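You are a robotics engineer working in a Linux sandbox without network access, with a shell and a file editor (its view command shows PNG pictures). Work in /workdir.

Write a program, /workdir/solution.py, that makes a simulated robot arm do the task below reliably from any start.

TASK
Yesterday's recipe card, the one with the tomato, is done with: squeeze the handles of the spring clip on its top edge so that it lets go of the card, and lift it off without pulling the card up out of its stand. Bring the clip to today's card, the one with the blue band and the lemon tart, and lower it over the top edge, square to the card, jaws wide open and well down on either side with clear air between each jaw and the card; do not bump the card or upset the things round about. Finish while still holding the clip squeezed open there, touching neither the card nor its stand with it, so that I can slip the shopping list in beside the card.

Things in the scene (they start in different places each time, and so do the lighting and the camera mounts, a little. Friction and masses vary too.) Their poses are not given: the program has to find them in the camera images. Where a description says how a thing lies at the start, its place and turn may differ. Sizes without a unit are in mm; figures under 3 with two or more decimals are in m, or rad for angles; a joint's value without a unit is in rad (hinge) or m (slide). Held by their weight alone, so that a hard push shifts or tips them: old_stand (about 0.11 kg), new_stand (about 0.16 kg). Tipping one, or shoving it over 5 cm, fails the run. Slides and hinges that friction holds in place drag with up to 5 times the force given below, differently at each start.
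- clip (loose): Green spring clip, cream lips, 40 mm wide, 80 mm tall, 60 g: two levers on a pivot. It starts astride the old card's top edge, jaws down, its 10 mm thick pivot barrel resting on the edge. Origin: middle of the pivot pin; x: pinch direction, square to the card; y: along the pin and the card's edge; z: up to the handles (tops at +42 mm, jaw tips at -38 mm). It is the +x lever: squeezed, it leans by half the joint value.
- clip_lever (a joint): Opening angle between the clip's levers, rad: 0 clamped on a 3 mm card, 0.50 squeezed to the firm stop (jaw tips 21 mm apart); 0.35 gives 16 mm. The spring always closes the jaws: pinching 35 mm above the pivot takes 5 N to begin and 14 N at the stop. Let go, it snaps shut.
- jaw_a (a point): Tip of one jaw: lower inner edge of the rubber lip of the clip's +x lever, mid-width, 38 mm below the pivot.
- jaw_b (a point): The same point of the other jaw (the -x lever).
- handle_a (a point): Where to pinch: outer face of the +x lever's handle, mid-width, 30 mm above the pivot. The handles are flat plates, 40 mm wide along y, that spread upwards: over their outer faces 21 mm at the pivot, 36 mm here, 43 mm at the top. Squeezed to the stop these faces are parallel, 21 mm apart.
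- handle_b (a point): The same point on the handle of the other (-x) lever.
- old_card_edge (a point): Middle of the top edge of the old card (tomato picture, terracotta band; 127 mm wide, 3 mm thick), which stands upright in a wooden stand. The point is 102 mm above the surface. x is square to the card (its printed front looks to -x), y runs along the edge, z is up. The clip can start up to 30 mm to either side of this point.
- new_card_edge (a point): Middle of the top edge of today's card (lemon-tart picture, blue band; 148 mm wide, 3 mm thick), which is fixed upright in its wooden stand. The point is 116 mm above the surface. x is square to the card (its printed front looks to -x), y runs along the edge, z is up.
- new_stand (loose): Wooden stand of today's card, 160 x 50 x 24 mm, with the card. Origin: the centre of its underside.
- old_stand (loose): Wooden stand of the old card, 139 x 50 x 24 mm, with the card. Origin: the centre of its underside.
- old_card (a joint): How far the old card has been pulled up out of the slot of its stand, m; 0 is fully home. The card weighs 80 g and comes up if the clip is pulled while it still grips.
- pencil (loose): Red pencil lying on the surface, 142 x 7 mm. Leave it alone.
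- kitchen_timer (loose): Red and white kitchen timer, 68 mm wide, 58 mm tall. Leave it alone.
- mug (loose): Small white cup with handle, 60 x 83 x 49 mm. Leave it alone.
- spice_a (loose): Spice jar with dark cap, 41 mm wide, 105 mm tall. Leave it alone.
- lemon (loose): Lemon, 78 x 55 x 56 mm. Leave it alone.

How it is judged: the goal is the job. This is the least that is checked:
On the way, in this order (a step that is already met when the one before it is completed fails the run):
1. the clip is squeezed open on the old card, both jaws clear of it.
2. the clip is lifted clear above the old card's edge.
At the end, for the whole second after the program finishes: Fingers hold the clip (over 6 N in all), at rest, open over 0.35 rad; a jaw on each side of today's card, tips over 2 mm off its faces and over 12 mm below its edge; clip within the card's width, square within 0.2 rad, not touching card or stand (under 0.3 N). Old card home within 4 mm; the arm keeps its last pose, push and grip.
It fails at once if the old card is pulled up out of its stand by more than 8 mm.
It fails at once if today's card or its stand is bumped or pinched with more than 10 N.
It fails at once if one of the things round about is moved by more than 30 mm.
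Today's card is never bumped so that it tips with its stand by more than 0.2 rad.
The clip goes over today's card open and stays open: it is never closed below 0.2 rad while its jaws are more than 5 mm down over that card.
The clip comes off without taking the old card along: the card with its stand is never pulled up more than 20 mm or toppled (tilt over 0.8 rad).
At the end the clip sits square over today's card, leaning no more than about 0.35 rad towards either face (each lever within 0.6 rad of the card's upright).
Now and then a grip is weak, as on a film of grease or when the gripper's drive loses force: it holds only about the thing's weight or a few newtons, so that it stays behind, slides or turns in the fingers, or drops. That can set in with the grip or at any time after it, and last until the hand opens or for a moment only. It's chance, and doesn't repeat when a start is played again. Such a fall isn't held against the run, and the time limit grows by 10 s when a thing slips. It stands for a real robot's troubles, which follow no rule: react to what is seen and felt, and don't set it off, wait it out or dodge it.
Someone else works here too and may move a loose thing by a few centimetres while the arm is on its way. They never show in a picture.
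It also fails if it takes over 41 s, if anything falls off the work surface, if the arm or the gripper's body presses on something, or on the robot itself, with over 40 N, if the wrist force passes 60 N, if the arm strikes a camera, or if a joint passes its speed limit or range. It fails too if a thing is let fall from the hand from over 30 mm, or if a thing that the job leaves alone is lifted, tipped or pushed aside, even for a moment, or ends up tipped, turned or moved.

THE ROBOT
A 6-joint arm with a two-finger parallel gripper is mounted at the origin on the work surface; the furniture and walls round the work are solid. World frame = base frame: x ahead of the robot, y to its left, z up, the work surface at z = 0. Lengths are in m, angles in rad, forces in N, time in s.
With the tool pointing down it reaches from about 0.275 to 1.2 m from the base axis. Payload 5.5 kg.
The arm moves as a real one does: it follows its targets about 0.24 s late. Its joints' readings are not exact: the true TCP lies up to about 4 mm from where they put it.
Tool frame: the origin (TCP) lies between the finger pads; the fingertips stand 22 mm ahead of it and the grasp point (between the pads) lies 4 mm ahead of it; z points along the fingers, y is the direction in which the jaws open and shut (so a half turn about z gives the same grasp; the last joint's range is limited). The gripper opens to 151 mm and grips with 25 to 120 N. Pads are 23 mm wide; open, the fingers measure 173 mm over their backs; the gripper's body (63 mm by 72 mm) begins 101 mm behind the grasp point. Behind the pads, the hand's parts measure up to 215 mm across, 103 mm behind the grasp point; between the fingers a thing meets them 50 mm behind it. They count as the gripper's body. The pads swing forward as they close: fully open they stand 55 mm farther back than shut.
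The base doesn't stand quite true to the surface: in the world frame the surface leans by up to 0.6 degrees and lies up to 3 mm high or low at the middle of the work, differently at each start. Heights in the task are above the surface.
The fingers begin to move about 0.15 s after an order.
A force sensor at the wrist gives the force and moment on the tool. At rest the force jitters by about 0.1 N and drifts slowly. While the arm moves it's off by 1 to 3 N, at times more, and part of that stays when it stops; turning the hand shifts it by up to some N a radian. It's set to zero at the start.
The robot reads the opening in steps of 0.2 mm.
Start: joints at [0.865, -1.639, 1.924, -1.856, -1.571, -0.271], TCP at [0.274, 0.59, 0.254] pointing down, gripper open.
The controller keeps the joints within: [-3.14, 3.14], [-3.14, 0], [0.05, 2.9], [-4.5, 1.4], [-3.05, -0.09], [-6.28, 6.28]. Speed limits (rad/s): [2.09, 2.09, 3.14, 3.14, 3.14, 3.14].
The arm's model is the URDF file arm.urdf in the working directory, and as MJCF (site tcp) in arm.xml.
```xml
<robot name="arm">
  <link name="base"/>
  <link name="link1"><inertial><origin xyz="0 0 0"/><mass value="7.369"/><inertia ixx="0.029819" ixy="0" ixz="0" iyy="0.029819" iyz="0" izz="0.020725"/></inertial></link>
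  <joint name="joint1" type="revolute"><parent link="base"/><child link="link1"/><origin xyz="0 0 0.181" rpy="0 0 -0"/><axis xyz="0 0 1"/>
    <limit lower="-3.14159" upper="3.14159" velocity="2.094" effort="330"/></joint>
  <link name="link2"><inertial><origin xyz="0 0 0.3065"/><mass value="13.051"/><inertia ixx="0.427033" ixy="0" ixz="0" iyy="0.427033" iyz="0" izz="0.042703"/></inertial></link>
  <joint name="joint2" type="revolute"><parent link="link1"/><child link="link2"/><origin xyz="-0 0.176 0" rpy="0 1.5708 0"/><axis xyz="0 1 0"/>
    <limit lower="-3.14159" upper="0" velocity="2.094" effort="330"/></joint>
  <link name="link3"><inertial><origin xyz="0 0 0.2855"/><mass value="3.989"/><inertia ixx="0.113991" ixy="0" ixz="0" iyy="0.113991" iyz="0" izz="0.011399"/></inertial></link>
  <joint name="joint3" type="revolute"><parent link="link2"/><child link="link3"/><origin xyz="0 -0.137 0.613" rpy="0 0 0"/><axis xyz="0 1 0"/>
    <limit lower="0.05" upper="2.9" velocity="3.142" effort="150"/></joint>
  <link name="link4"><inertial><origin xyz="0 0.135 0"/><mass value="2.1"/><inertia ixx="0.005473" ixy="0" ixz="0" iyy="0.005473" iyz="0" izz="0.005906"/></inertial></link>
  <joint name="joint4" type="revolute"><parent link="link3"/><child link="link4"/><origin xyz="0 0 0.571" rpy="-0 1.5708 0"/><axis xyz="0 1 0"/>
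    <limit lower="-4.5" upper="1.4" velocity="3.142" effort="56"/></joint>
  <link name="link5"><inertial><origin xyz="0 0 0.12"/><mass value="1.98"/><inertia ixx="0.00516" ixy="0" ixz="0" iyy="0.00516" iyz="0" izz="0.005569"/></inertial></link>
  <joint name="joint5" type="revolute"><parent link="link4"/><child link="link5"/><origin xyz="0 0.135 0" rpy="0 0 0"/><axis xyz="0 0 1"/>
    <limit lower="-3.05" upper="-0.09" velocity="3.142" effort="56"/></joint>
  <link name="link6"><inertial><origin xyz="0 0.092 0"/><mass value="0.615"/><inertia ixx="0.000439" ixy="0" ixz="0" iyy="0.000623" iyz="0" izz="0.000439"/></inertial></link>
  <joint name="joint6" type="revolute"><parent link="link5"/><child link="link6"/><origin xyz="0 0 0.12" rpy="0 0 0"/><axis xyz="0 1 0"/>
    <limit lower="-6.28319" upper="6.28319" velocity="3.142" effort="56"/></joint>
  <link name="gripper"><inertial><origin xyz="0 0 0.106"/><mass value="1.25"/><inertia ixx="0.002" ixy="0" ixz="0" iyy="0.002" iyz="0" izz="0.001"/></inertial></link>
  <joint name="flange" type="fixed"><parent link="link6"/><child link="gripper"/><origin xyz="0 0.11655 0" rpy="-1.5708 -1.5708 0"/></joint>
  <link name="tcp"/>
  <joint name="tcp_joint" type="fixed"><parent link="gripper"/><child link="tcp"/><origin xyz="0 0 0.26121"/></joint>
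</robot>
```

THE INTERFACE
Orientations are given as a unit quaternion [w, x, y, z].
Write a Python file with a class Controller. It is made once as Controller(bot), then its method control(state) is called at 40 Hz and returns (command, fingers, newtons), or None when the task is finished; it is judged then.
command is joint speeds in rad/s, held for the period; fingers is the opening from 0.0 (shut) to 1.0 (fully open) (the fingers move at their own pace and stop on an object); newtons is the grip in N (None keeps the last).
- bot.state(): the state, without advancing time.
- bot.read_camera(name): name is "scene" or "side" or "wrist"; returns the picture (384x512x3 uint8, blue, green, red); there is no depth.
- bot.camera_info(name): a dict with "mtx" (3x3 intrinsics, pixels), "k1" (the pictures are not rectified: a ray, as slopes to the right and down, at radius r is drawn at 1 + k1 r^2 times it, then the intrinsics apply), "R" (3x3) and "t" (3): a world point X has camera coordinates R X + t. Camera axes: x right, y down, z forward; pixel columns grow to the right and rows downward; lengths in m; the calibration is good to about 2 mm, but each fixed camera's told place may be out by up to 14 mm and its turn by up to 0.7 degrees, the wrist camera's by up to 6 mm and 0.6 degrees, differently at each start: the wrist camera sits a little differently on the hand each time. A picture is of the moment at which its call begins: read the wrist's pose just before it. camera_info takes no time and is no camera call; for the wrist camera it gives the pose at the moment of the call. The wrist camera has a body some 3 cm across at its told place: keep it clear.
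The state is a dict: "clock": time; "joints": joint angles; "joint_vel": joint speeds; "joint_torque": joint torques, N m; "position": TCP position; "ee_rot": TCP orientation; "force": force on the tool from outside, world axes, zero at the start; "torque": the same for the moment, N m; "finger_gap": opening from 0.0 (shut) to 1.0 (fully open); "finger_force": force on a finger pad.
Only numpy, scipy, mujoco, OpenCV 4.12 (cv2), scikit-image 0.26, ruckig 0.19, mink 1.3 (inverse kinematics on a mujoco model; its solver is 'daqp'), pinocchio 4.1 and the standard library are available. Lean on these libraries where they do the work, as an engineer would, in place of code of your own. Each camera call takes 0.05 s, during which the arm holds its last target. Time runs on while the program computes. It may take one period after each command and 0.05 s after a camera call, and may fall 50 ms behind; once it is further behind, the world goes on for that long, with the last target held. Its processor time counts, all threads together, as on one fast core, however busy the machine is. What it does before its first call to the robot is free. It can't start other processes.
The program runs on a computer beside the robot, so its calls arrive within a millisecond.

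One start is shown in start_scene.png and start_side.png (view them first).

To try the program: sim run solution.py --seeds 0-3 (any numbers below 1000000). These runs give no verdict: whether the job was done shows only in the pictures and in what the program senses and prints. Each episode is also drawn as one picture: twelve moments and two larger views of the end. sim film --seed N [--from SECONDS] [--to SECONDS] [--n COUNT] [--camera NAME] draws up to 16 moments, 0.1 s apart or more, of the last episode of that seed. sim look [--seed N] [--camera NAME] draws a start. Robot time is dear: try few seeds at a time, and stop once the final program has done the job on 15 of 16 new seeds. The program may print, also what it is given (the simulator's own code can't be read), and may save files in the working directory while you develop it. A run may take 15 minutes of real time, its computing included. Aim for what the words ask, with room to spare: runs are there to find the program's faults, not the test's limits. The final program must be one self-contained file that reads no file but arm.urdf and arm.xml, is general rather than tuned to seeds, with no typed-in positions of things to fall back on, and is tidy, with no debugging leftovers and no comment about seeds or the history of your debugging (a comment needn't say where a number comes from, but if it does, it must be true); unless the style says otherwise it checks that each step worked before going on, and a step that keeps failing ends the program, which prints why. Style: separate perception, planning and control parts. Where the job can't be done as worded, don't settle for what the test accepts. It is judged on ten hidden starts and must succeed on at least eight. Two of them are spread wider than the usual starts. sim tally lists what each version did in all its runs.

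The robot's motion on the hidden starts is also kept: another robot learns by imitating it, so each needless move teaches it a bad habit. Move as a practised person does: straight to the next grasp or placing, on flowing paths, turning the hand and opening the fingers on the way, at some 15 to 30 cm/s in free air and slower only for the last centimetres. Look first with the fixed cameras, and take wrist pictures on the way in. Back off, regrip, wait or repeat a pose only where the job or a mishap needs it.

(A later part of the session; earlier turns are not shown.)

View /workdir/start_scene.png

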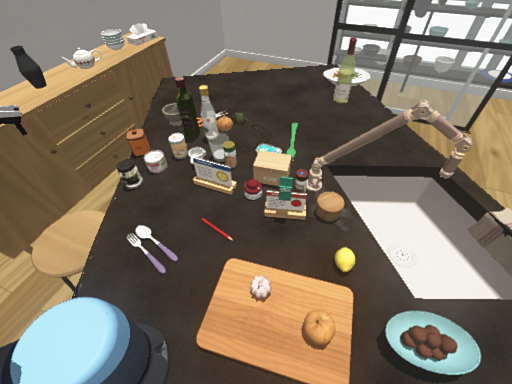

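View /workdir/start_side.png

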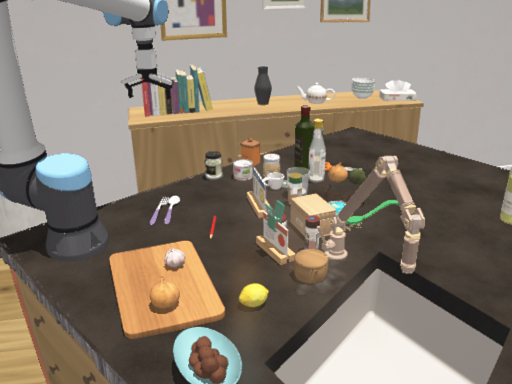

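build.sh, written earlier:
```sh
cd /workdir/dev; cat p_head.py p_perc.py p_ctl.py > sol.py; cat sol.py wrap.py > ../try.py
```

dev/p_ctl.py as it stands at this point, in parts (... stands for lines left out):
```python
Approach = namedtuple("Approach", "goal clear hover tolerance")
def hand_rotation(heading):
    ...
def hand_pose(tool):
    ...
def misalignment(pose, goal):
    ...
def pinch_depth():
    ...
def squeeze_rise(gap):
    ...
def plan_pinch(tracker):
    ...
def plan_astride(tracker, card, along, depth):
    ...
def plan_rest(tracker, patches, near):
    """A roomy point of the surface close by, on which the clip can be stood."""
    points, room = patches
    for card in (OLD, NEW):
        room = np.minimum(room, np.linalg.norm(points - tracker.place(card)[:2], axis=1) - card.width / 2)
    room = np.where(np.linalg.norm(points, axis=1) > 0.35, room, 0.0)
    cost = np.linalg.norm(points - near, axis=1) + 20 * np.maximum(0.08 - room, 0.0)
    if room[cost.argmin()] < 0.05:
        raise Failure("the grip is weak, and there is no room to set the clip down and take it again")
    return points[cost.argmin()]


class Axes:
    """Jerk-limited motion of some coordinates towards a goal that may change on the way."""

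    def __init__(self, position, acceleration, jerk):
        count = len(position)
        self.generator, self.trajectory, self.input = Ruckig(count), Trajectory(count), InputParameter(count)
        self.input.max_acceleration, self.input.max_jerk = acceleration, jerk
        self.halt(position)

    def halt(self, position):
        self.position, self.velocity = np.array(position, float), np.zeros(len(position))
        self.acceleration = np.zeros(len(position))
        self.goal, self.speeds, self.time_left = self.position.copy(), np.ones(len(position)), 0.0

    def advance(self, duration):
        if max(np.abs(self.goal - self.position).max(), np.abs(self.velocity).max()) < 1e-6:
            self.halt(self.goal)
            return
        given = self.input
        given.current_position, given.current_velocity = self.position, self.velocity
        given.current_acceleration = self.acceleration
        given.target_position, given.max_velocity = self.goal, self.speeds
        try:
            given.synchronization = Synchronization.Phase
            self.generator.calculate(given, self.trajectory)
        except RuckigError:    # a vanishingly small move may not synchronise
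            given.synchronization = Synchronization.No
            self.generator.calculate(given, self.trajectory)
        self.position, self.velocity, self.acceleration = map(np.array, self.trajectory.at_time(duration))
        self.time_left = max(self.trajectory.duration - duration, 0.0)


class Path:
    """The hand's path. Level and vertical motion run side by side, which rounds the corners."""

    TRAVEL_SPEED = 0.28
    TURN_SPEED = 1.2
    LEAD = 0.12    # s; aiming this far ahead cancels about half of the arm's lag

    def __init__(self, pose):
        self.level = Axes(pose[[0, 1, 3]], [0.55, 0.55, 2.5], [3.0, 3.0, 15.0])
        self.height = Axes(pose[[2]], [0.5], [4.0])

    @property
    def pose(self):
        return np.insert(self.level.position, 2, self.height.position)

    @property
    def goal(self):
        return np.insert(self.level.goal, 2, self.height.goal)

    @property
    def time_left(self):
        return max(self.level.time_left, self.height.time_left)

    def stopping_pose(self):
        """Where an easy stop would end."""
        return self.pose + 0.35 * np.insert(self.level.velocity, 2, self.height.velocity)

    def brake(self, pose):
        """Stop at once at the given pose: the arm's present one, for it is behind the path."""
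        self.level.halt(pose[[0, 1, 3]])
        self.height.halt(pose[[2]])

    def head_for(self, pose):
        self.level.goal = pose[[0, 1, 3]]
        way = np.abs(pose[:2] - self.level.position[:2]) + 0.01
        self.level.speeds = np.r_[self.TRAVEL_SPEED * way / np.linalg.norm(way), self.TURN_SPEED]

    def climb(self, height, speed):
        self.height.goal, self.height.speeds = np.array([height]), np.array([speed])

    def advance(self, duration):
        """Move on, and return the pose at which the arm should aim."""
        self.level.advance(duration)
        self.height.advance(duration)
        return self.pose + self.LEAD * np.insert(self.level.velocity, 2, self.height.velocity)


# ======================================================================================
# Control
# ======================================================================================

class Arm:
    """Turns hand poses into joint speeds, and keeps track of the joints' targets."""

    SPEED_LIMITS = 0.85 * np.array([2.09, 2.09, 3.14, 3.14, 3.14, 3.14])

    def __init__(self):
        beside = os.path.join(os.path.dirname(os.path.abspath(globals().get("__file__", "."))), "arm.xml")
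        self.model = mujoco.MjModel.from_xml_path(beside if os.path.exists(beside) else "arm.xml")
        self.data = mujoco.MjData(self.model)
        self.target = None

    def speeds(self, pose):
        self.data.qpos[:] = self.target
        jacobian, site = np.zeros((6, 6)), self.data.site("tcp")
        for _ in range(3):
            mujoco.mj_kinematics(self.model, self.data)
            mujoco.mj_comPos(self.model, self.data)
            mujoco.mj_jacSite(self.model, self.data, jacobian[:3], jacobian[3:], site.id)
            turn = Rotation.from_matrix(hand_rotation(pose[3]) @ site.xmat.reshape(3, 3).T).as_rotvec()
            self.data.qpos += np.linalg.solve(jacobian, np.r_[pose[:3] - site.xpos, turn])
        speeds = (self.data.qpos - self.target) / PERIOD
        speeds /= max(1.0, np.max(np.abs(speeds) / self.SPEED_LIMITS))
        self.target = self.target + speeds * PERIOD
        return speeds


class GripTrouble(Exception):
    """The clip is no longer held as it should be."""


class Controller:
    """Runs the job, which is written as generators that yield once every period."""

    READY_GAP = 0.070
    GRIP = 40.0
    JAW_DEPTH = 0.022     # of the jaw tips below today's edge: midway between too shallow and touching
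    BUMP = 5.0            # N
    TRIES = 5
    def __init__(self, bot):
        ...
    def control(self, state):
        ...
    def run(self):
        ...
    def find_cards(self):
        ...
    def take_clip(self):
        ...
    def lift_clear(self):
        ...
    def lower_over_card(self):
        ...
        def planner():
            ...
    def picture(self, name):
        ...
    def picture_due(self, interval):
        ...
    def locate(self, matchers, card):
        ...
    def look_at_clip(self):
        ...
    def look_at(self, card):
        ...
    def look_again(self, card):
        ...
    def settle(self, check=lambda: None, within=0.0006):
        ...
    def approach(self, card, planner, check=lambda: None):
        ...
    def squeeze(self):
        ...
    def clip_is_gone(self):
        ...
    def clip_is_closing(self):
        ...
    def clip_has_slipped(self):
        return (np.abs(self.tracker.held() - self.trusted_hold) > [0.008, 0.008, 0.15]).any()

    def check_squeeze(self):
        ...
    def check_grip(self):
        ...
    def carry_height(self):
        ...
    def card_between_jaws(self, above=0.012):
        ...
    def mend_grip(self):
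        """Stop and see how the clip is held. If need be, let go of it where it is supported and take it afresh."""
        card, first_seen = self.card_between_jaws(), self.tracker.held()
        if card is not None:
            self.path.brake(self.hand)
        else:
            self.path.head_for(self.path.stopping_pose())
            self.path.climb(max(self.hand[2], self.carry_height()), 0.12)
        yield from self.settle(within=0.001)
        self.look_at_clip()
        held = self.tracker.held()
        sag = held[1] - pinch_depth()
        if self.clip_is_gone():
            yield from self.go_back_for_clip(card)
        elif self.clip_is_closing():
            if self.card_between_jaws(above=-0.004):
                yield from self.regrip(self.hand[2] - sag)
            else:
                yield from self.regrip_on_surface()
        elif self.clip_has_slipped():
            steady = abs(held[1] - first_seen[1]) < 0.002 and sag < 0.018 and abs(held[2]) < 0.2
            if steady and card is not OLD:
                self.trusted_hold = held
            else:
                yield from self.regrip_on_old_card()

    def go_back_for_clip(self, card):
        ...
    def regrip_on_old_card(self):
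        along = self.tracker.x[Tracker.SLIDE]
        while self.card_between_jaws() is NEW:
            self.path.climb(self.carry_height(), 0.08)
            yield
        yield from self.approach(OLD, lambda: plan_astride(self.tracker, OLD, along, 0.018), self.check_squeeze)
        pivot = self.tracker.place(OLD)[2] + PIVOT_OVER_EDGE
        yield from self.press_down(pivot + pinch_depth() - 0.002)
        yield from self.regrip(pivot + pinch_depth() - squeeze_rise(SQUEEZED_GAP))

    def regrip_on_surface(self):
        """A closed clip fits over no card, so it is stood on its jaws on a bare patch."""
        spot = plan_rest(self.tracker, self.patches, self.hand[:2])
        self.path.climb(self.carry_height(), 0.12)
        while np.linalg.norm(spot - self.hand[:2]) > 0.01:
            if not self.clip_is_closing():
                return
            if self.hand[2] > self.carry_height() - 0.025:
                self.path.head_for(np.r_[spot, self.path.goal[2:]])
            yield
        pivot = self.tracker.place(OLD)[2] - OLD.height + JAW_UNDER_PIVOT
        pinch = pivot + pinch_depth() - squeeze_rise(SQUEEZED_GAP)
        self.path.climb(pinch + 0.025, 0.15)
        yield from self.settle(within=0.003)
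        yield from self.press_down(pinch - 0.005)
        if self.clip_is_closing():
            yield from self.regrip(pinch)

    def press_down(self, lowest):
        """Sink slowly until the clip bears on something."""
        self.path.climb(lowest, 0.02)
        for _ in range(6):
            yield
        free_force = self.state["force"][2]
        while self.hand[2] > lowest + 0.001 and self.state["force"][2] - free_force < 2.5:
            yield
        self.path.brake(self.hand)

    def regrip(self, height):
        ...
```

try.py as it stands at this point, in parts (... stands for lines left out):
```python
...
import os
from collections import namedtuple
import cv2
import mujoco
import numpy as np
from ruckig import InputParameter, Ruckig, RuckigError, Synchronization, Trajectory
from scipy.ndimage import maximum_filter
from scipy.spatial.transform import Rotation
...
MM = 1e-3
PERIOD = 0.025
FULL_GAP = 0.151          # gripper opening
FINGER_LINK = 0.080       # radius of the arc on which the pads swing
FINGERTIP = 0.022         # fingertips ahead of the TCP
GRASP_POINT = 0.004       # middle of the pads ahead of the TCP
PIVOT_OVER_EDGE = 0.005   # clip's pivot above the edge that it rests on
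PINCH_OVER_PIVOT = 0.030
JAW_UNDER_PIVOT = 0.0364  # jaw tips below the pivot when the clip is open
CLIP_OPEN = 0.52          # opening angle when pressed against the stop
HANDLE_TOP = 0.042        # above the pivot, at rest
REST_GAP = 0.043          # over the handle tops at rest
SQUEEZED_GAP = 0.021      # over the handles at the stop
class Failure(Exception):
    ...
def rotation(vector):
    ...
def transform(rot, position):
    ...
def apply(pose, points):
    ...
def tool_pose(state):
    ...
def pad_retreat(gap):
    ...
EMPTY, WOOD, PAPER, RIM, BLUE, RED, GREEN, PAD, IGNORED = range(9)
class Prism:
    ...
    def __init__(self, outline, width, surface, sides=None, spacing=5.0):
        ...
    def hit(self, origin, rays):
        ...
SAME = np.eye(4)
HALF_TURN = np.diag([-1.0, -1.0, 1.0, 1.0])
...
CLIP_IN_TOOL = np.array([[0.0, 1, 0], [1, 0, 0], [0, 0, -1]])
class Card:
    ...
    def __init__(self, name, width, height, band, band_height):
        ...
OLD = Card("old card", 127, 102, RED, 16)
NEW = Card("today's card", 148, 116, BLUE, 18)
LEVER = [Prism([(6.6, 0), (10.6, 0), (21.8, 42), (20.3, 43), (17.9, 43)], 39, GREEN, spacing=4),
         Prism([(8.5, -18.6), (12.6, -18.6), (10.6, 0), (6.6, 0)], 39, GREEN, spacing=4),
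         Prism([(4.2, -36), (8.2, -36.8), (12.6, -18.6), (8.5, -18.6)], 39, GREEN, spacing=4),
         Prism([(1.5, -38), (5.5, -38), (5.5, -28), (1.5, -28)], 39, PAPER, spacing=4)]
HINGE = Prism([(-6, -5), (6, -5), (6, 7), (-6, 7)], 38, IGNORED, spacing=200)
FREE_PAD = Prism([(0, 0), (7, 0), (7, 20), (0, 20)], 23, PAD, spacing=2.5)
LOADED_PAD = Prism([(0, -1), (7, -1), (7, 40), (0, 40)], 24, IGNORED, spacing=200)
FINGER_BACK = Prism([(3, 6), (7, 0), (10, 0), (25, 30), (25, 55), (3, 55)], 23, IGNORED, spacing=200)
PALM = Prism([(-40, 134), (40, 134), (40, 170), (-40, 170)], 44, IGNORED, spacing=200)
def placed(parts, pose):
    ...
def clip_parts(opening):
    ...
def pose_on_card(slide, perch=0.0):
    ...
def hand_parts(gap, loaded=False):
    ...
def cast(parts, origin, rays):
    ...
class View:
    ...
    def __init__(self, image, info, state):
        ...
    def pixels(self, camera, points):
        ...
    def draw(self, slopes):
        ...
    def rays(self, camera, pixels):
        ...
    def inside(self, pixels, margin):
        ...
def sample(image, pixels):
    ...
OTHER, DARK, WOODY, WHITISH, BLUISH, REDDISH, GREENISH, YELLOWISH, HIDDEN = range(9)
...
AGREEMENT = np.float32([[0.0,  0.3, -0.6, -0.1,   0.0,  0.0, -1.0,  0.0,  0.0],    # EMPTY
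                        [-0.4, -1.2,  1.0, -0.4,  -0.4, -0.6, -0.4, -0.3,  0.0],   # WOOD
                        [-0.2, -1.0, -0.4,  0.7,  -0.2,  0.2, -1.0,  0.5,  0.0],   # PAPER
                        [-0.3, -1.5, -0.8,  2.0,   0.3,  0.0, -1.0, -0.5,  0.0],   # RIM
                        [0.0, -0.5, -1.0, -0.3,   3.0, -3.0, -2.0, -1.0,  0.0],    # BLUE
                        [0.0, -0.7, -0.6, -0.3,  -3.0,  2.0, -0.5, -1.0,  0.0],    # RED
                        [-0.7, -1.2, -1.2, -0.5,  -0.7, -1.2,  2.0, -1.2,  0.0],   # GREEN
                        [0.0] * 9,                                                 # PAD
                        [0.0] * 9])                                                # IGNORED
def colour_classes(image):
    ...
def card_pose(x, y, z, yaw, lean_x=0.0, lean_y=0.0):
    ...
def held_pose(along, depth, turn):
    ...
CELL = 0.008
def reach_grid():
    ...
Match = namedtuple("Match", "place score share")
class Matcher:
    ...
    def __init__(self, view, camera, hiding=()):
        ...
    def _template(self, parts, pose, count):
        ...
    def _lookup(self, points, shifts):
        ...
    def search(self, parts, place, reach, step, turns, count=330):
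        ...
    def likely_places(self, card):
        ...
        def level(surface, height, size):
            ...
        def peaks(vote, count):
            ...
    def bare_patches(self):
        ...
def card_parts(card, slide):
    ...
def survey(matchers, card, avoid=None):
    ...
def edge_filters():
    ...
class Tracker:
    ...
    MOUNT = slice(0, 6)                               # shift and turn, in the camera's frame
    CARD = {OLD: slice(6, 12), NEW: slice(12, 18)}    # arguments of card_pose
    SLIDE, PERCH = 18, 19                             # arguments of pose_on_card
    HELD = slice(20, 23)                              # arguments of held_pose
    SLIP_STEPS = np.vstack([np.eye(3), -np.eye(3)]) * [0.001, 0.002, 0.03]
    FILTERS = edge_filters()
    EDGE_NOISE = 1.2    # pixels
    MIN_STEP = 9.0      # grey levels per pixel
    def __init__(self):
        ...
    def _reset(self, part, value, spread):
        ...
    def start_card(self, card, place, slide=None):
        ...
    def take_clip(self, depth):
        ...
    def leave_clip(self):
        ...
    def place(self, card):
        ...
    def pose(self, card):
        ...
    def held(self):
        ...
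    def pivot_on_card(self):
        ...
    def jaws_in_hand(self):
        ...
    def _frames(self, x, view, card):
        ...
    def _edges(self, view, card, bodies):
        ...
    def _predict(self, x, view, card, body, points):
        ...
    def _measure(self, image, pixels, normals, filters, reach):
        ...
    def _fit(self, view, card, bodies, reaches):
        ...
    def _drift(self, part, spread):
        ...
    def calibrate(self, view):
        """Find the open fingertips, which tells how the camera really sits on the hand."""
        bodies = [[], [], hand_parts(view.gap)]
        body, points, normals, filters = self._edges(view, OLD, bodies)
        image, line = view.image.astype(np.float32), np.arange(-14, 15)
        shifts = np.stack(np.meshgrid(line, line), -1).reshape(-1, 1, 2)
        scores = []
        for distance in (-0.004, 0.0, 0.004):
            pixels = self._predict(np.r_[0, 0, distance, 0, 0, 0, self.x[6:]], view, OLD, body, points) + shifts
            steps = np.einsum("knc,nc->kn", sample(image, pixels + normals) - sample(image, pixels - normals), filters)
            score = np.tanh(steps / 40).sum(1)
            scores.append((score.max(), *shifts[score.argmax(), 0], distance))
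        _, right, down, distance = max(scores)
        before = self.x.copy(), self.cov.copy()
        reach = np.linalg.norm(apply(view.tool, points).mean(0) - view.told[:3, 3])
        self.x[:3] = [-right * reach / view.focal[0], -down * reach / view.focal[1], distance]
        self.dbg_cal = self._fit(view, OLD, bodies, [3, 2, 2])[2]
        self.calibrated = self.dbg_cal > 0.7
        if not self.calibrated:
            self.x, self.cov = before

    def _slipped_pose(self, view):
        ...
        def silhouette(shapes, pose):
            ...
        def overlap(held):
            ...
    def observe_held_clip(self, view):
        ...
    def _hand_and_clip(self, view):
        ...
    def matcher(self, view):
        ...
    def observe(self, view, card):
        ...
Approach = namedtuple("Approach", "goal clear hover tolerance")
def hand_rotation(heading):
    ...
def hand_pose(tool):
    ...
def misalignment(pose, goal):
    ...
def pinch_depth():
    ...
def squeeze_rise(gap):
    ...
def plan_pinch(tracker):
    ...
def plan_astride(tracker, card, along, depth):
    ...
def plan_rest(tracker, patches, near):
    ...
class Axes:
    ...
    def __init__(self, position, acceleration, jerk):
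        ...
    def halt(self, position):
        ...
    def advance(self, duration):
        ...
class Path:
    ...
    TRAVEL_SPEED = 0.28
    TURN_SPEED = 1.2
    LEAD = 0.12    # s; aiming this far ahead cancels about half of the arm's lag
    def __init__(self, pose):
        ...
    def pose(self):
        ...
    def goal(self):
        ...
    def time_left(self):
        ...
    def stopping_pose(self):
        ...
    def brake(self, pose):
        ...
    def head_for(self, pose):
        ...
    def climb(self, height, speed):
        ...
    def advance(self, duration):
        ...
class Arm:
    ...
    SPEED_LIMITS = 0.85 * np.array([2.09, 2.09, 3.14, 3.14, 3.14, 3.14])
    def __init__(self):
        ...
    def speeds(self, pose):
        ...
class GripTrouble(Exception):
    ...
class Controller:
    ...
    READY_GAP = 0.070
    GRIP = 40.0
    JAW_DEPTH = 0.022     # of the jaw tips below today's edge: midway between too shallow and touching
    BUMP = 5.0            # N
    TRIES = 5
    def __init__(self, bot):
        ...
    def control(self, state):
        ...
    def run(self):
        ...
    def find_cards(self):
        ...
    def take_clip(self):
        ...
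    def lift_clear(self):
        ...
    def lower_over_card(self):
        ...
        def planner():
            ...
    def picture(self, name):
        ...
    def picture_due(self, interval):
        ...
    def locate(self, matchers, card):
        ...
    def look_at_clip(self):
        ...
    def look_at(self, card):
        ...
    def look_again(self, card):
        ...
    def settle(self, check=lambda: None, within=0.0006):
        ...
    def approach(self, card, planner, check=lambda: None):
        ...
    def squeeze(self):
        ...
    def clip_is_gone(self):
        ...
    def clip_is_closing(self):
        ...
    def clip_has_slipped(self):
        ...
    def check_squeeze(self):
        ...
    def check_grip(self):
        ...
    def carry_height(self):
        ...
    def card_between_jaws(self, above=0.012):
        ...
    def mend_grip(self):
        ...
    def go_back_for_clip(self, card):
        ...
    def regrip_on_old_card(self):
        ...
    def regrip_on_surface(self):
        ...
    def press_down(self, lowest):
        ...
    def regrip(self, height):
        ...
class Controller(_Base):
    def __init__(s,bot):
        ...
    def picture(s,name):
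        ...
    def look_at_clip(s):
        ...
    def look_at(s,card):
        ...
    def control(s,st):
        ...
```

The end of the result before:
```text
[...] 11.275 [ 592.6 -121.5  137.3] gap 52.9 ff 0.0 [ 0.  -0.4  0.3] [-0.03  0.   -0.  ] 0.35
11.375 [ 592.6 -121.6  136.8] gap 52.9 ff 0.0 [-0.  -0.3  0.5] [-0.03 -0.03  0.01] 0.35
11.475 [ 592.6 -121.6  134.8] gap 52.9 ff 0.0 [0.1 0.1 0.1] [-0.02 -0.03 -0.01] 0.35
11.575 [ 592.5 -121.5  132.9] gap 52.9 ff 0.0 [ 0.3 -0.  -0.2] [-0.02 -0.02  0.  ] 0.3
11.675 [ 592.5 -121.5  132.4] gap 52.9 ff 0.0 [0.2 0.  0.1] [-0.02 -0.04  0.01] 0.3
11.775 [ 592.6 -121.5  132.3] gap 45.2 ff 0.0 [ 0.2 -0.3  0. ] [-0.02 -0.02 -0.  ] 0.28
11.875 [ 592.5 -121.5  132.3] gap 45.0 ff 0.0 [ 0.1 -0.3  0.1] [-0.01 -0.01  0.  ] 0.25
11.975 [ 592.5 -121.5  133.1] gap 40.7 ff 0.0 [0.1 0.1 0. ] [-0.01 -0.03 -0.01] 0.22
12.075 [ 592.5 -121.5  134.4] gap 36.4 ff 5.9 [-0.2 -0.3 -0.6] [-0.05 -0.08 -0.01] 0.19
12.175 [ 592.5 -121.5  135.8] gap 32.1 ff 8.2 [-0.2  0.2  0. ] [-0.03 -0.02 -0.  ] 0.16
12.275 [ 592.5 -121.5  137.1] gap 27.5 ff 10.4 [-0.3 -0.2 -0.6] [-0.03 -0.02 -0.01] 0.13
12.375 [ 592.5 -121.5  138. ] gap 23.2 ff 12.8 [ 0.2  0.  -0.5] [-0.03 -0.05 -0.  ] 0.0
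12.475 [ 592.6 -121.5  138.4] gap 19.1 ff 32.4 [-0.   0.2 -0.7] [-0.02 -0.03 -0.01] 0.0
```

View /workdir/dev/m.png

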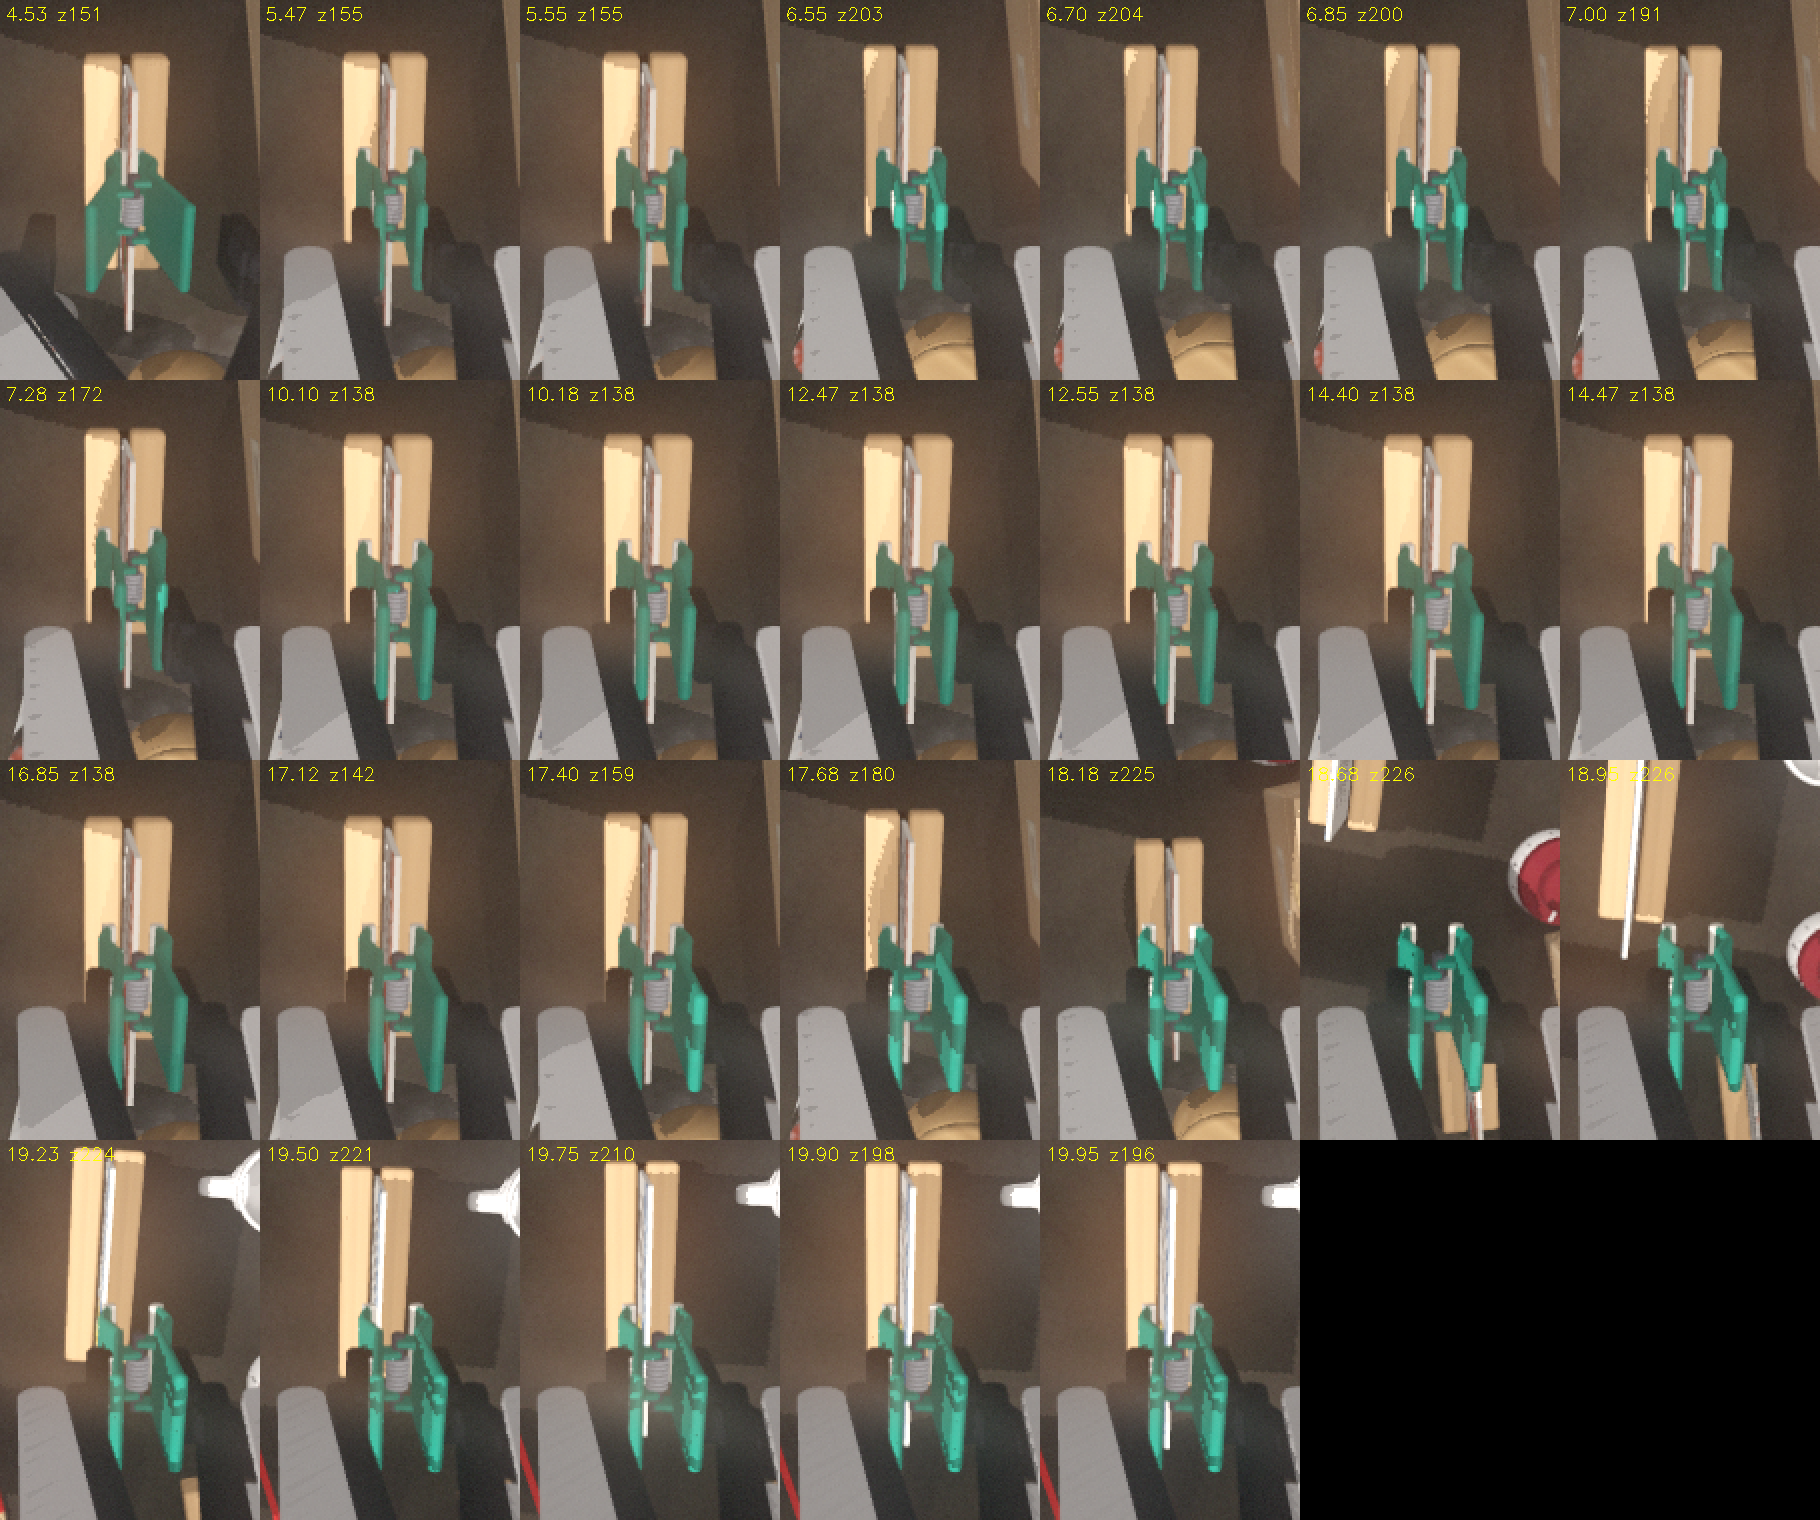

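```bash
cd /workdir/dev; python - <<'E'
s=open('p_ctl.py').read()
s=s.replace('''        return (np.abs(self.tracker.held() - self.trusted_hold) > [0.008, 0.008, 0.15]).any()
''','''        along, down, turn = self.tracker.held() - self.trusted_hold
        return abs(along) > 0.008 or down > 0.006 or abs(turn) > 0.15

    def sag(self):
        return max(self.tracker.held()[1] - pinch_depth(), 0.0)
''')
s=s.replace("        sag = held[1] - pinch_depth()\n","").replace("self.hand[2] - sag)","self.hand[2] - self.sag())").replace("and sag < 0.018","and self.sag() < 0.016")
a=s.index("        yield from self.approach(OLD, lambda: plan_astride"); b=s.index("    def regrip_on_surface")
s=s[:a]+'''        if self.card_between_jaws(above=-0.004) is not OLD:
            yield from self.approach(OLD, lambda: plan_astride(self.tracker, OLD, along, 0.022), self.check_squeeze)
        yield from self.press_down(self.tracker.place(OLD)[2] + PIVOT_OVER_EDGE + pinch_depth() - 0.002)
        self.look_at_clip()
        yield from self.regrip(self.hand[2] - self.sag())

'''+s[b:]
s=s.replace("self.path.climb(lowest, 0.02)","self.path.climb(lowest, 0.015)").replace("JAW_DEPTH = 0.022 ","JAW_DEPTH = 0.021 ").replace("pinch + 0.025","pinch + 0.022")
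s=s.replace('''        for _ in range(6):
            yield
        free_force = self.state["force"][2]
        while self.hand[2] > lowest + 0.001 and self.state["force"][2] - free_force < 2.5:
            yield
''','''        least_force = np.inf
        while self.hand[2] > lowest + 0.001 and self.state["force"][2] - least_force < 3.5:
            least_force = min(least_force, self.state["force"][2])
            yield
''')
open('p_ctl.py','w').write(s)
E
cat > final.py <<'E'
import re
s=''.join(open(f'/workdir/dev/p_{n}.py').read() for n in ('head','perc','ctl'))
s=s.replace('''        self.dbg_cal = self._fit(view, OLD, bodies, [3, 2, 2])[2]
        self.calibrated = self.dbg_cal > 0.7''','''        self.calibrated = self._fit(view, OLD, bodies, [3, 2, 2])[2] > 0.7''')
s=re.sub(r'^ *self\.dbg\w* = .*\n','',s,flags=re.M)
assert 'dbg' not in s
open('/workdir/solution.py','w').write(s)
E
python final.py; sh build.sh; cd ..; for ms in slid:106 air:112; do m=${ms%:*}; (echo "MODE='$m'"; cat try.py dev/fault.py) > dev/f_$m.py; echo == $m; sim run dev/f_$m.py --seeds ${ms#*:} | cut -c1-220; done; sed -n '/^# Planning/,$p' solution.py
```

```text
== slid
seed 106: ran (12.69 s, 0.14 s of it while the program computed)
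  peaks (forces smoothed over 0.04 s; joint_speed as a share of its limit): {'wrist_N': 23.08, 'joint_speed': 0.28}
  printed:
    5.5 s: the clip has slipped in the fingers
    end 11.2 jaws [ -0.2  -0.  -20.5] held [ 2.1 33.3 -6.8] gap 18.7 pics 27 misses 0 minshare [0.74, 0.88]
    tag 98700
seed 106 drawn, picture: /workdir/pics/film_57_106.png
1 run
== air
seed 112: ran (18.15 s, 0.15 s of it while the program computed)
  peaks (forces smoothed over 0.04 s; joint_speed as a share of its limit): {'wrist_N': 6.8, 'joint_speed': 0.29}
  printed:
    fault on 6.78
    7.0 s: the fingers do not hold the clip open
    fault off 11.82
    end 16.6 jaws [ -0.5   0.2 -20.5] held [  1.2  30.4 -13.1] gap 18.7 pics 30 misses 0 minshare [0.64, 0.79]
    tag 16233
seed 112 drawn, picture: /workdir/pics/film_58_112.png
1 run
# Planning
# ======================================================================================

# A pose of the downward-pointing hand is (x, y, z, heading), heading being that of tool x.
Approach = namedtuple("Approach", "goal clear hover tolerance")


def hand_rotation(heading):
    cos, sin = np.cos(heading), np.sin(heading)
    return np.array([[cos, sin, 0], [sin, -cos, 0], [0, 0, -1.0]])


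def hand_pose(tool):
    return np.r_[tool[:3, 3], np.arctan2(tool[1, 0], tool[0, 0])]


def misalignment(pose, goal):
    """Level distance from a goal; an error across the card counts most, one along it least."""
    along, across, _ = (goal - pose)[:3] @ hand_rotation(goal[3])
    return np.hypot(0.5 * along, across) + 0.03 * abs(goal[3] - pose[3])


def pinch_depth():
    """How far ahead of the TCP the clip's pivot is meant to lie once it is squeezed."""
    return GRASP_POINT - pad_retreat(SQUEEZED_GAP) + PINCH_OVER_PIVOT


def squeeze_rise(gap):
    """How far the hand must rise while it closes to gap, so as not to press the clip down.

    The handle tops swing up about the pivot, and the pads swing forward.
    """
    gap = np.clip(gap, SQUEEZED_GAP, REST_GAP)
    top = np.sqrt(HANDLE_TOP ** 2 + (REST_GAP ** 2 - gap ** 2) / 4)
    return top - HANDLE_TOP + pad_retreat(REST_GAP) - pad_retreat(gap)


def plan_pinch(tracker):
    """Pads on either side of the handles; `clear` is the height at which they pass over them."""
    pivot = tracker.pivot_on_card()
    goal = np.r_[pivot + [0, 0, pinch_depth() - squeeze_rise(SQUEEZED_GAP)], tracker.place(OLD)[3] + np.pi / 2]
    return Approach(goal, goal[2] + 0.038, goal[2] + 0.074, 0.005)


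def plan_astride(tracker, card, along, depth):
    """The held clip astride a card, `along` from the middle of its edge, jaw tips `depth` below it."""
    edge = apply(tracker.pose(card), np.array([0, along, 0]))
    heading = tracker.place(card)[3] + np.pi / 2
    goal = np.r_[edge - hand_rotation(heading) @ tracker.jaws_in_hand() - [0, 0, depth], heading]
    return Approach(goal, goal[2] + depth + 0.010, goal[2] + depth + 0.040, 0.003)


def plan_rest(tracker, patches, near):
    """A roomy point of the surface close by, on which the clip can be stood."""
    points, room = patches
    for card in (OLD, NEW):
        room = np.minimum(room, np.linalg.norm(points - tracker.place(card)[:2], axis=1) - card.width / 2)
    room = np.where(np.linalg.norm(points, axis=1) > 0.35, room, 0.0)
    cost = np.linalg.norm(points - near, axis=1) + 20 * np.maximum(0.08 - room, 0.0)
    if room[cost.argmin()] < 0.05:
        raise Failure("the grip is weak, and there is no room to set the clip down and take it again")
    return points[cost.argmin()]


class Axes:
    """Jerk-limited motion of some coordinates towards a goal that may change on the way."""

    def __init__(self, position, acceleration, jerk):
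        count = len(position)
        self.generator, self.trajectory, self.input = Ruckig(count), Trajectory(count), InputParameter(count)
        self.input.max_acceleration, self.input.max_jerk = acceleration, jerk
        self.halt(position)

    def halt(self, position):
        self.position, self.velocity = np.array(position, float), np.zeros(len(position))
        self.acceleration = np.zeros(len(position))
        self.goal, self.speeds, self.time_left = self.position.copy(), np.ones(len(position)), 0.0

    def advance(self, duration):
        if max(np.abs(self.goal - self.position).max(), np.abs(self.velocity).max()) < 1e-6:
            self.halt(self.goal)
            return
        given = self.input
        given.current_position, given.current_velocity = self.position, self.velocity
        given.current_acceleration = self.acceleration
        given.target_position, given.max_velocity = self.goal, self.speeds
        try:
            given.synchronization = Synchronization.Phase
            self.generator.calculate(given, self.trajectory)
        except RuckigError:    # a vanishingly small move may not synchronise
            given.synchronization = Synchronization.No
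            self.generator.calculate(given, self.trajectory)
        self.position, self.velocity, self.acceleration = map(np.array, self.trajectory.at_time(duration))
        self.time_left = max(self.trajectory.duration - duration, 0.0)


class Path:
    """The hand's path. Level and vertical motion run side by side, which rounds the corners."""

    TRAVEL_SPEED = 0.28
    TURN_SPEED = 1.2
    LEAD = 0.12    # s; aiming this far ahead cancels about half of the arm's lag

    def __init__(self, pose):
        self.level = Axes(pose[[0, 1, 3]], [0.55, 0.55, 2.5], [3.0, 3.0, 15.0])
        self.height = Axes(pose[[2]], [0.5], [4.0])

    @property
    def pose(self):
        return np.insert(self.level.position, 2, self.height.position)

    @property
    def goal(self):
        return np.insert(self.level.goal, 2, self.height.goal)

    @property
    def time_left(self):
        return max(self.level.time_left, self.height.time_left)

    def stopping_pose(self):
        """Where an easy stop would end."""
        return self.pose + 0.35 * np.insert(self.level.velocity, 2, self.height.velocity)

    def brake(self, pose):
        """Stop at once at the given pose: the arm's present one, for it is behind the path."""
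        self.level.halt(pose[[0, 1, 3]])
        self.height.halt(pose[[2]])

    def head_for(self, pose):
        self.level.goal = pose[[0, 1, 3]]
        way = np.abs(pose[:2] - self.level.position[:2]) + 0.01
        self.level.speeds = np.r_[self.TRAVEL_SPEED * way / np.linalg.norm(way), self.TURN_SPEED]

    def climb(self, height, speed):
        self.height.goal, self.height.speeds = np.array([height]), np.array([speed])

    def advance(self, duration):
        """Move on, and return the pose at which the arm should aim."""
        self.level.advance(duration)
        self.height.advance(duration)
        return self.pose + self.LEAD * np.insert(self.level.velocity, 2, self.height.velocity)


# ======================================================================================
# Control
# ======================================================================================

class Arm:
    """Turns hand poses into joint speeds, and keeps track of the joints' targets."""

    SPEED_LIMITS = 0.85 * np.array([2.09, 2.09, 3.14, 3.14, 3.14, 3.14])

    def __init__(self):
        beside = os.path.join(os.path.dirname(os.path.abspath(globals().get("__file__", "."))), "arm.xml")
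        self.model = mujoco.MjModel.from_xml_path(beside if os.path.exists(beside) else "arm.xml")
        self.data = mujoco.MjData(self.model)
        self.target = None

    def speeds(self, pose):
        self.data.qpos[:] = self.target
        jacobian, site = np.zeros((6, 6)), self.data.site("tcp")
        for _ in range(3):
            mujoco.mj_kinematics(self.model, self.data)
            mujoco.mj_comPos(self.model, self.data)
            mujoco.mj_jacSite(self.model, self.data, jacobian[:3], jacobian[3:], site.id)
            turn = Rotation.from_matrix(hand_rotation(pose[3]) @ site.xmat.reshape(3, 3).T).as_rotvec()
            self.data.qpos += np.linalg.solve(jacobian, np.r_[pose[:3] - site.xpos, turn])
        speeds = (self.data.qpos - self.target) / PERIOD
        speeds /= max(1.0, np.max(np.abs(speeds) / self.SPEED_LIMITS))
        self.target = self.target + speeds * PERIOD
        return speeds


class GripTrouble(Exception):
    """The clip is no longer held as it should be."""


class Controller:
    """Runs the job, which is written as generators that yield once every period."""

    READY_GAP = 0.070
    GRIP = 40.0
    JAW_DEPTH = 0.021     # of the jaw tips below today's edge: midway between too shallow and touching
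    BUMP = 5.0            # N
    TRIES = 5

    def __init__(self, bot):
        self.bot, self.arm, self.tracker = bot, Arm(), Tracker()
        self.state = self.hand = self.gap = self.clock = None
        self.path = self.path_clock = self.patches = self.trusted_hold = None
        self.fingers, self.last_picture = 1.0, -np.inf
        self.job = self.run()

    def control(self, state):
        self.state = state
        self.hand = hand_pose(tool_pose(state))
        self.gap, self.clock = state["finger_gap"] * FULL_GAP, state["clock"]
        if self.path is None:
            self.arm.target = np.array(state["joints"])
            self.path = Path(self.hand)
        try:
            next(self.job)
        except StopIteration:
            return None
        except Failure as why:
            print("Giving up:", why)
            return None
        # The target stands still during a camera call; that time is made up over a few periods.
        behind = 0.0 if self.path_clock is None else np.clip(self.clock - self.path_clock, 0.0, 0.05)
        duration = PERIOD + min(behind, 0.7 * PERIOD)
        self.path_clock = self.clock - behind + duration
        return self.arm.speeds(self.path.advance(duration)), self.fingers, self.GRIP

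    # ---- the job ----

    def run(self):
        self.find_cards()
        for attempt in range(self.TRIES):
            try:
                if attempt:
                    yield from self.mend_grip()
                if not self.tracker.holding:
                    yield from self.take_clip()
                yield from self.lift_clear()
                yield from self.lower_over_card()
                return
            except GripTrouble as trouble:
                print(f"{self.clock:.1f} s: {trouble}")
        raise Failure("the grip on the clip keeps failing")

    def find_cards(self):
        matchers = [Matcher(view, view.told) for view in map(self.picture, ("scene", "side"))]
        self.patches = matchers[0].bare_patches()
        for card in (OLD, NEW):
            self.locate(matchers, card)

    def take_clip(self):
        self.fingers = self.READY_GAP / FULL_GAP
        yield from self.approach(OLD, lambda: plan_pinch(self.tracker))
        yield from self.squeeze()

    def lift_clear(self):
        """Rise until the jaws are above any card that they are astride, or can be carried over one."""
        card = self.card_between_jaws() or NEW
        while True:
            if self.picture_due(0.275):
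                self.look_at_clip()
            self.check_grip()
            self.path.climb(self.carry_height(), 0.07 if self.card_between_jaws(above=-0.006) else 0.15)
            if self.hand[2] > plan_astride(self.tracker, card, 0.0, 0.0).clear:
                return
            yield

    def lower_over_card(self):
        """Go down over today's card, and finish once a picture at rest shows the clip in place."""
        def planner():
            return plan_astride(self.tracker, NEW, 0.0, self.JAW_DEPTH)

        for _ in range(self.TRIES):
            yield from self.approach(NEW, planner, self.check_grip)
            yield from self.settle(self.check_grip)
            seen = self.look_at(NEW)
            self.check_grip()
            goal = planner().goal
            if seen and misalignment(self.hand, goal) < 0.002 and abs(goal[2] - self.hand[2]) < 0.003:
                return
        raise Failure("the clip could not be seen in place over today's card")

    # ---- looking ----

    def picture(self, name):
        self.last_picture = self.clock
        state, info = self.bot.state(), self.bot.camera_info(name)
        return View(self.bot.read_camera(name), info, state)

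    def picture_due(self, interval):
        return self.clock - self.last_picture > interval - PERIOD / 2

    def locate(self, matchers, card):
        found = survey(matchers, card, self.tracker.place(OLD) if card is NEW else None)
        if found is None:
            raise Failure(f"{card.name} was not found")
        self.tracker.start_card(card, found[0], found[1] if card is OLD and not self.tracker.holding else None)

    def look_at_clip(self):
        view = self.picture("wrist")
        if self.tracker.holding and abs(view.gap - SQUEEZED_GAP) < 0.004:
            self.tracker.observe_held_clip(view)
        return view

    def look_at(self, card):
        return self.tracker.observe(self.look_at_clip(), card)

    def look_again(self, card):
        """Rise for a wider view, and search all of it for a card that is not where it was."""
        print(f"{self.clock:.1f} s: {card.name} is not where it was")
        self.path.climb(self.path.pose[2] + 0.08, 0.2)
        yield from self.settle()
        wrist, scene = self.picture("wrist"), self.picture("scene")
        self.locate([self.tracker.matcher(wrist), Matcher(scene, scene.told)], card)

    # ---- moving ----

    def settle(self, check=lambda: None, within=0.0006):
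        start = self.clock
        while self.clock - start < 3.0:
            check()
            yield
            if np.linalg.norm((self.path.goal - self.hand)[:3]) < within and self.path.time_left == 0:
                return

    def approach(self, card, planner, check=lambda: None):
        """Travel to a card and sink onto it, as far as the alignment so far allows."""
        start, unseen, upsets, free_force = self.clock, 0, 0, None
        while self.clock - start < 15.0 and upsets < 3:
            plan = planner()
            way = np.linalg.norm(plan.goal[:2] - self.hand[:2])
            above = self.hand[2] - plan.clear
            if way < 0.13 and self.picture_due(0.15 if -0.01 < above < 0.02 else 0.275):
                unseen = 0 if self.look_at(card) else unseen + (way < 0.04)
                plan = planner()
            elif self.tracker.holding and self.picture_due(0.5):
                self.look_at_clip()
            check()
            miss = misalignment(self.hand, plan.goal)
            astride = above < -0.006 and way < 0.10
            if not astride or free_force is None:
                free_force = self.state["force"]
            bumped = np.linalg.norm(self.state["force"] - free_force) > self.BUMP
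            if astride and (bumped or miss > plan.tolerance + 0.003 or unseen >= 3):
                print(f"{self.clock:.1f} s: backing off from {card.name}")
                self.path.brake(self.hand)
                self.path.climb(plan.clear + 0.01, 0.10)
                yield from self.settle(within=0.005)
                upsets += 1
                continue
            if unseen >= 3:
                yield from self.look_again(card)
                unseen, upsets = 0, upsets + 1
                continue
            self.path.head_for(plan.goal)
            sightings = 0 if unseen else self.tracker.sightings[card]
            if astride or (sightings >= 2 and miss < plan.tolerance):
                self.path.climb(plan.goal[2], 0.07)
            elif sightings and self.path.level.time_left < 0.35 and miss < 0.05:
                self.path.climb(plan.clear, 0.09)
            elif sightings and way < 0.06 and self.path.pose[2] < plan.hover - 0.005:
                self.path.climb(plan.clear, 0.03)
            else:
                drop = plan.hover - self.path.pose[2]
                self.path.climb(plan.hover, 0.12 if drop > 0 else
                                np.clip(-drop / max(self.path.level.time_left - 0.4, 0.2), 0.03, 0.12))
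            if miss < 0.0015 and abs(plan.goal[2] - self.hand[2]) < 0.003:
                return
            yield
        raise Failure(f"the hand could not be brought down on {card.name}")

    def squeeze(self):
        """Close on the handles and press them together, rising with them."""
        base, start = self.path.goal[2], self.clock
        self.tracker.take_clip(pinch_depth())
        self.trusted_hold = self.tracker.held()
        while self.clock - start < 1.4:
            order = REST_GAP + 0.002 - 0.045 * max(self.clock - start - 0.15, 0.0)
            self.fingers = order / FULL_GAP if order > SQUEEZED_GAP - 0.004 else 0.0
            self.path.climb(base + squeeze_rise(max(order, self.gap - 0.011)), 0.03)
            if self.gap < SQUEEZED_GAP + 0.001 and self.state["finger_force"] > 0.7 * self.GRIP:
                break
            yield
        self.check_squeeze()

    # ---- a failing grip ----

    def clip_is_gone(self):
        return self.gap < SQUEEZED_GAP - 0.008

    def clip_is_closing(self):
        return self.gap > SQUEEZED_GAP + 0.002

    def clip_has_slipped(self):
        along, down, turn = self.tracker.held() - self.trusted_hold
        return abs(along) > 0.008 or down > 0.006 or abs(turn) > 0.15

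    def sag(self):
        return max(self.tracker.held()[1] - pinch_depth(), 0.0)

    def check_squeeze(self):
        if self.clip_is_gone():
            raise GripTrouble("the clip is not in the fingers")
        if self.clip_is_closing():
            raise GripTrouble("the fingers do not hold the clip open")

    def check_grip(self):
        self.check_squeeze()
        if self.clip_has_slipped():
            raise GripTrouble("the clip has slipped in the fingers")

    def carry_height(self):
        return plan_astride(self.tracker, NEW, 0.0, 0.0).hover

    def card_between_jaws(self, above=0.012):
        """The card that the jaws are astride, or less than `above` over."""
        jaws = self.hand[:3] + hand_rotation(self.hand[3]) @ self.tracker.jaws_in_hand()
        for card in (OLD, NEW):
            across, along, height = apply(np.linalg.inv(self.tracker.pose(card)), jaws)
            if abs(across) < 0.012 and abs(along) < card.width / 2 and height < above:
                return card
        return None

    def mend_grip(self):
        """Stop and see how the clip is held. If need be, let go of it where it is supported and take it afresh."""
        card, first_seen = self.card_between_jaws(), self.tracker.held()
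        if card is not None:
            self.path.brake(self.hand)
        else:
            self.path.head_for(self.path.stopping_pose())
            self.path.climb(max(self.hand[2], self.carry_height()), 0.12)
        yield from self.settle(within=0.001)
        self.look_at_clip()
        held = self.tracker.held()
        if self.clip_is_gone():
            yield from self.go_back_for_clip(card)
        elif self.clip_is_closing():
            if self.card_between_jaws(above=-0.004):
                yield from self.regrip(self.hand[2] - self.sag())
            else:
                yield from self.regrip_on_surface()
        elif self.clip_has_slipped():
            steady = abs(held[1] - first_seen[1]) < 0.002 and self.sag() < 0.016 and abs(held[2]) < 0.2
            if steady and card is not OLD:
                self.trusted_hold = held
            else:
                yield from self.regrip_on_old_card()

    def go_back_for_clip(self, card):
        """The clip has left the fingers. It can be taken again if it stayed on the old card."""
        if card is not OLD:
            raise Failure("the clip has dropped, and it cannot be squeezed where it lies")
        self.tracker.leave_clip()
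        self.fingers = self.READY_GAP / FULL_GAP
        self.path.climb(plan_pinch(self.tracker).clear + 0.015, 0.12)
        yield from self.settle(within=0.005)

    def regrip_on_old_card(self):
        along = self.tracker.x[Tracker.SLIDE]
        while self.card_between_jaws() is NEW:
            self.path.climb(self.carry_height(), 0.08)
            yield
        if self.card_between_jaws(above=-0.004) is not OLD:
            yield from self.approach(OLD, lambda: plan_astride(self.tracker, OLD, along, 0.022), self.check_squeeze)
        yield from self.press_down(self.tracker.place(OLD)[2] + PIVOT_OVER_EDGE + pinch_depth() - 0.002)
        self.look_at_clip()
        yield from self.regrip(self.hand[2] - self.sag())

    def regrip_on_surface(self):
        """A closed clip fits over no card, so it is stood on its jaws on a bare patch."""
        spot = plan_rest(self.tracker, self.patches, self.hand[:2])
        self.path.climb(self.carry_height(), 0.12)
        while np.linalg.norm(spot - self.hand[:2]) > 0.01:
            if not self.clip_is_closing():
                return
            if self.hand[2] > self.carry_height() - 0.025:
                self.path.head_for(np.r_[spot, self.path.goal[2:]])
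            yield
        pivot = self.tracker.place(OLD)[2] - OLD.height + JAW_UNDER_PIVOT
        pinch = pivot + pinch_depth() - squeeze_rise(SQUEEZED_GAP)
        self.path.climb(pinch + 0.022, 0.15)
        yield from self.settle(within=0.003)
        yield from self.press_down(pinch - 0.005)
        if self.clip_is_closing():
            yield from self.regrip(pinch)

    def press_down(self, lowest):
        """Sink slowly until the clip bears on something."""
        self.path.climb(lowest, 0.015)
        least_force = np.inf
        while self.hand[2] > lowest + 0.001 and self.state["force"][2] - least_force < 3.5:
            least_force = min(least_force, self.state["force"][2])
            yield
        self.path.brake(self.hand)

    def regrip(self, height):
        """Open the fingers just clear of the supported clip, bring them to `height`, and squeeze again."""
        self.fingers = (REST_GAP + 0.010) / FULL_GAP
        start = self.clock
        while self.gap < REST_GAP + 0.008 and self.clock - start < 1.0:
            yield
        self.path.climb(height, 0.05)
        yield from self.settle(within=0.002)
        yield from self.squeeze()
```

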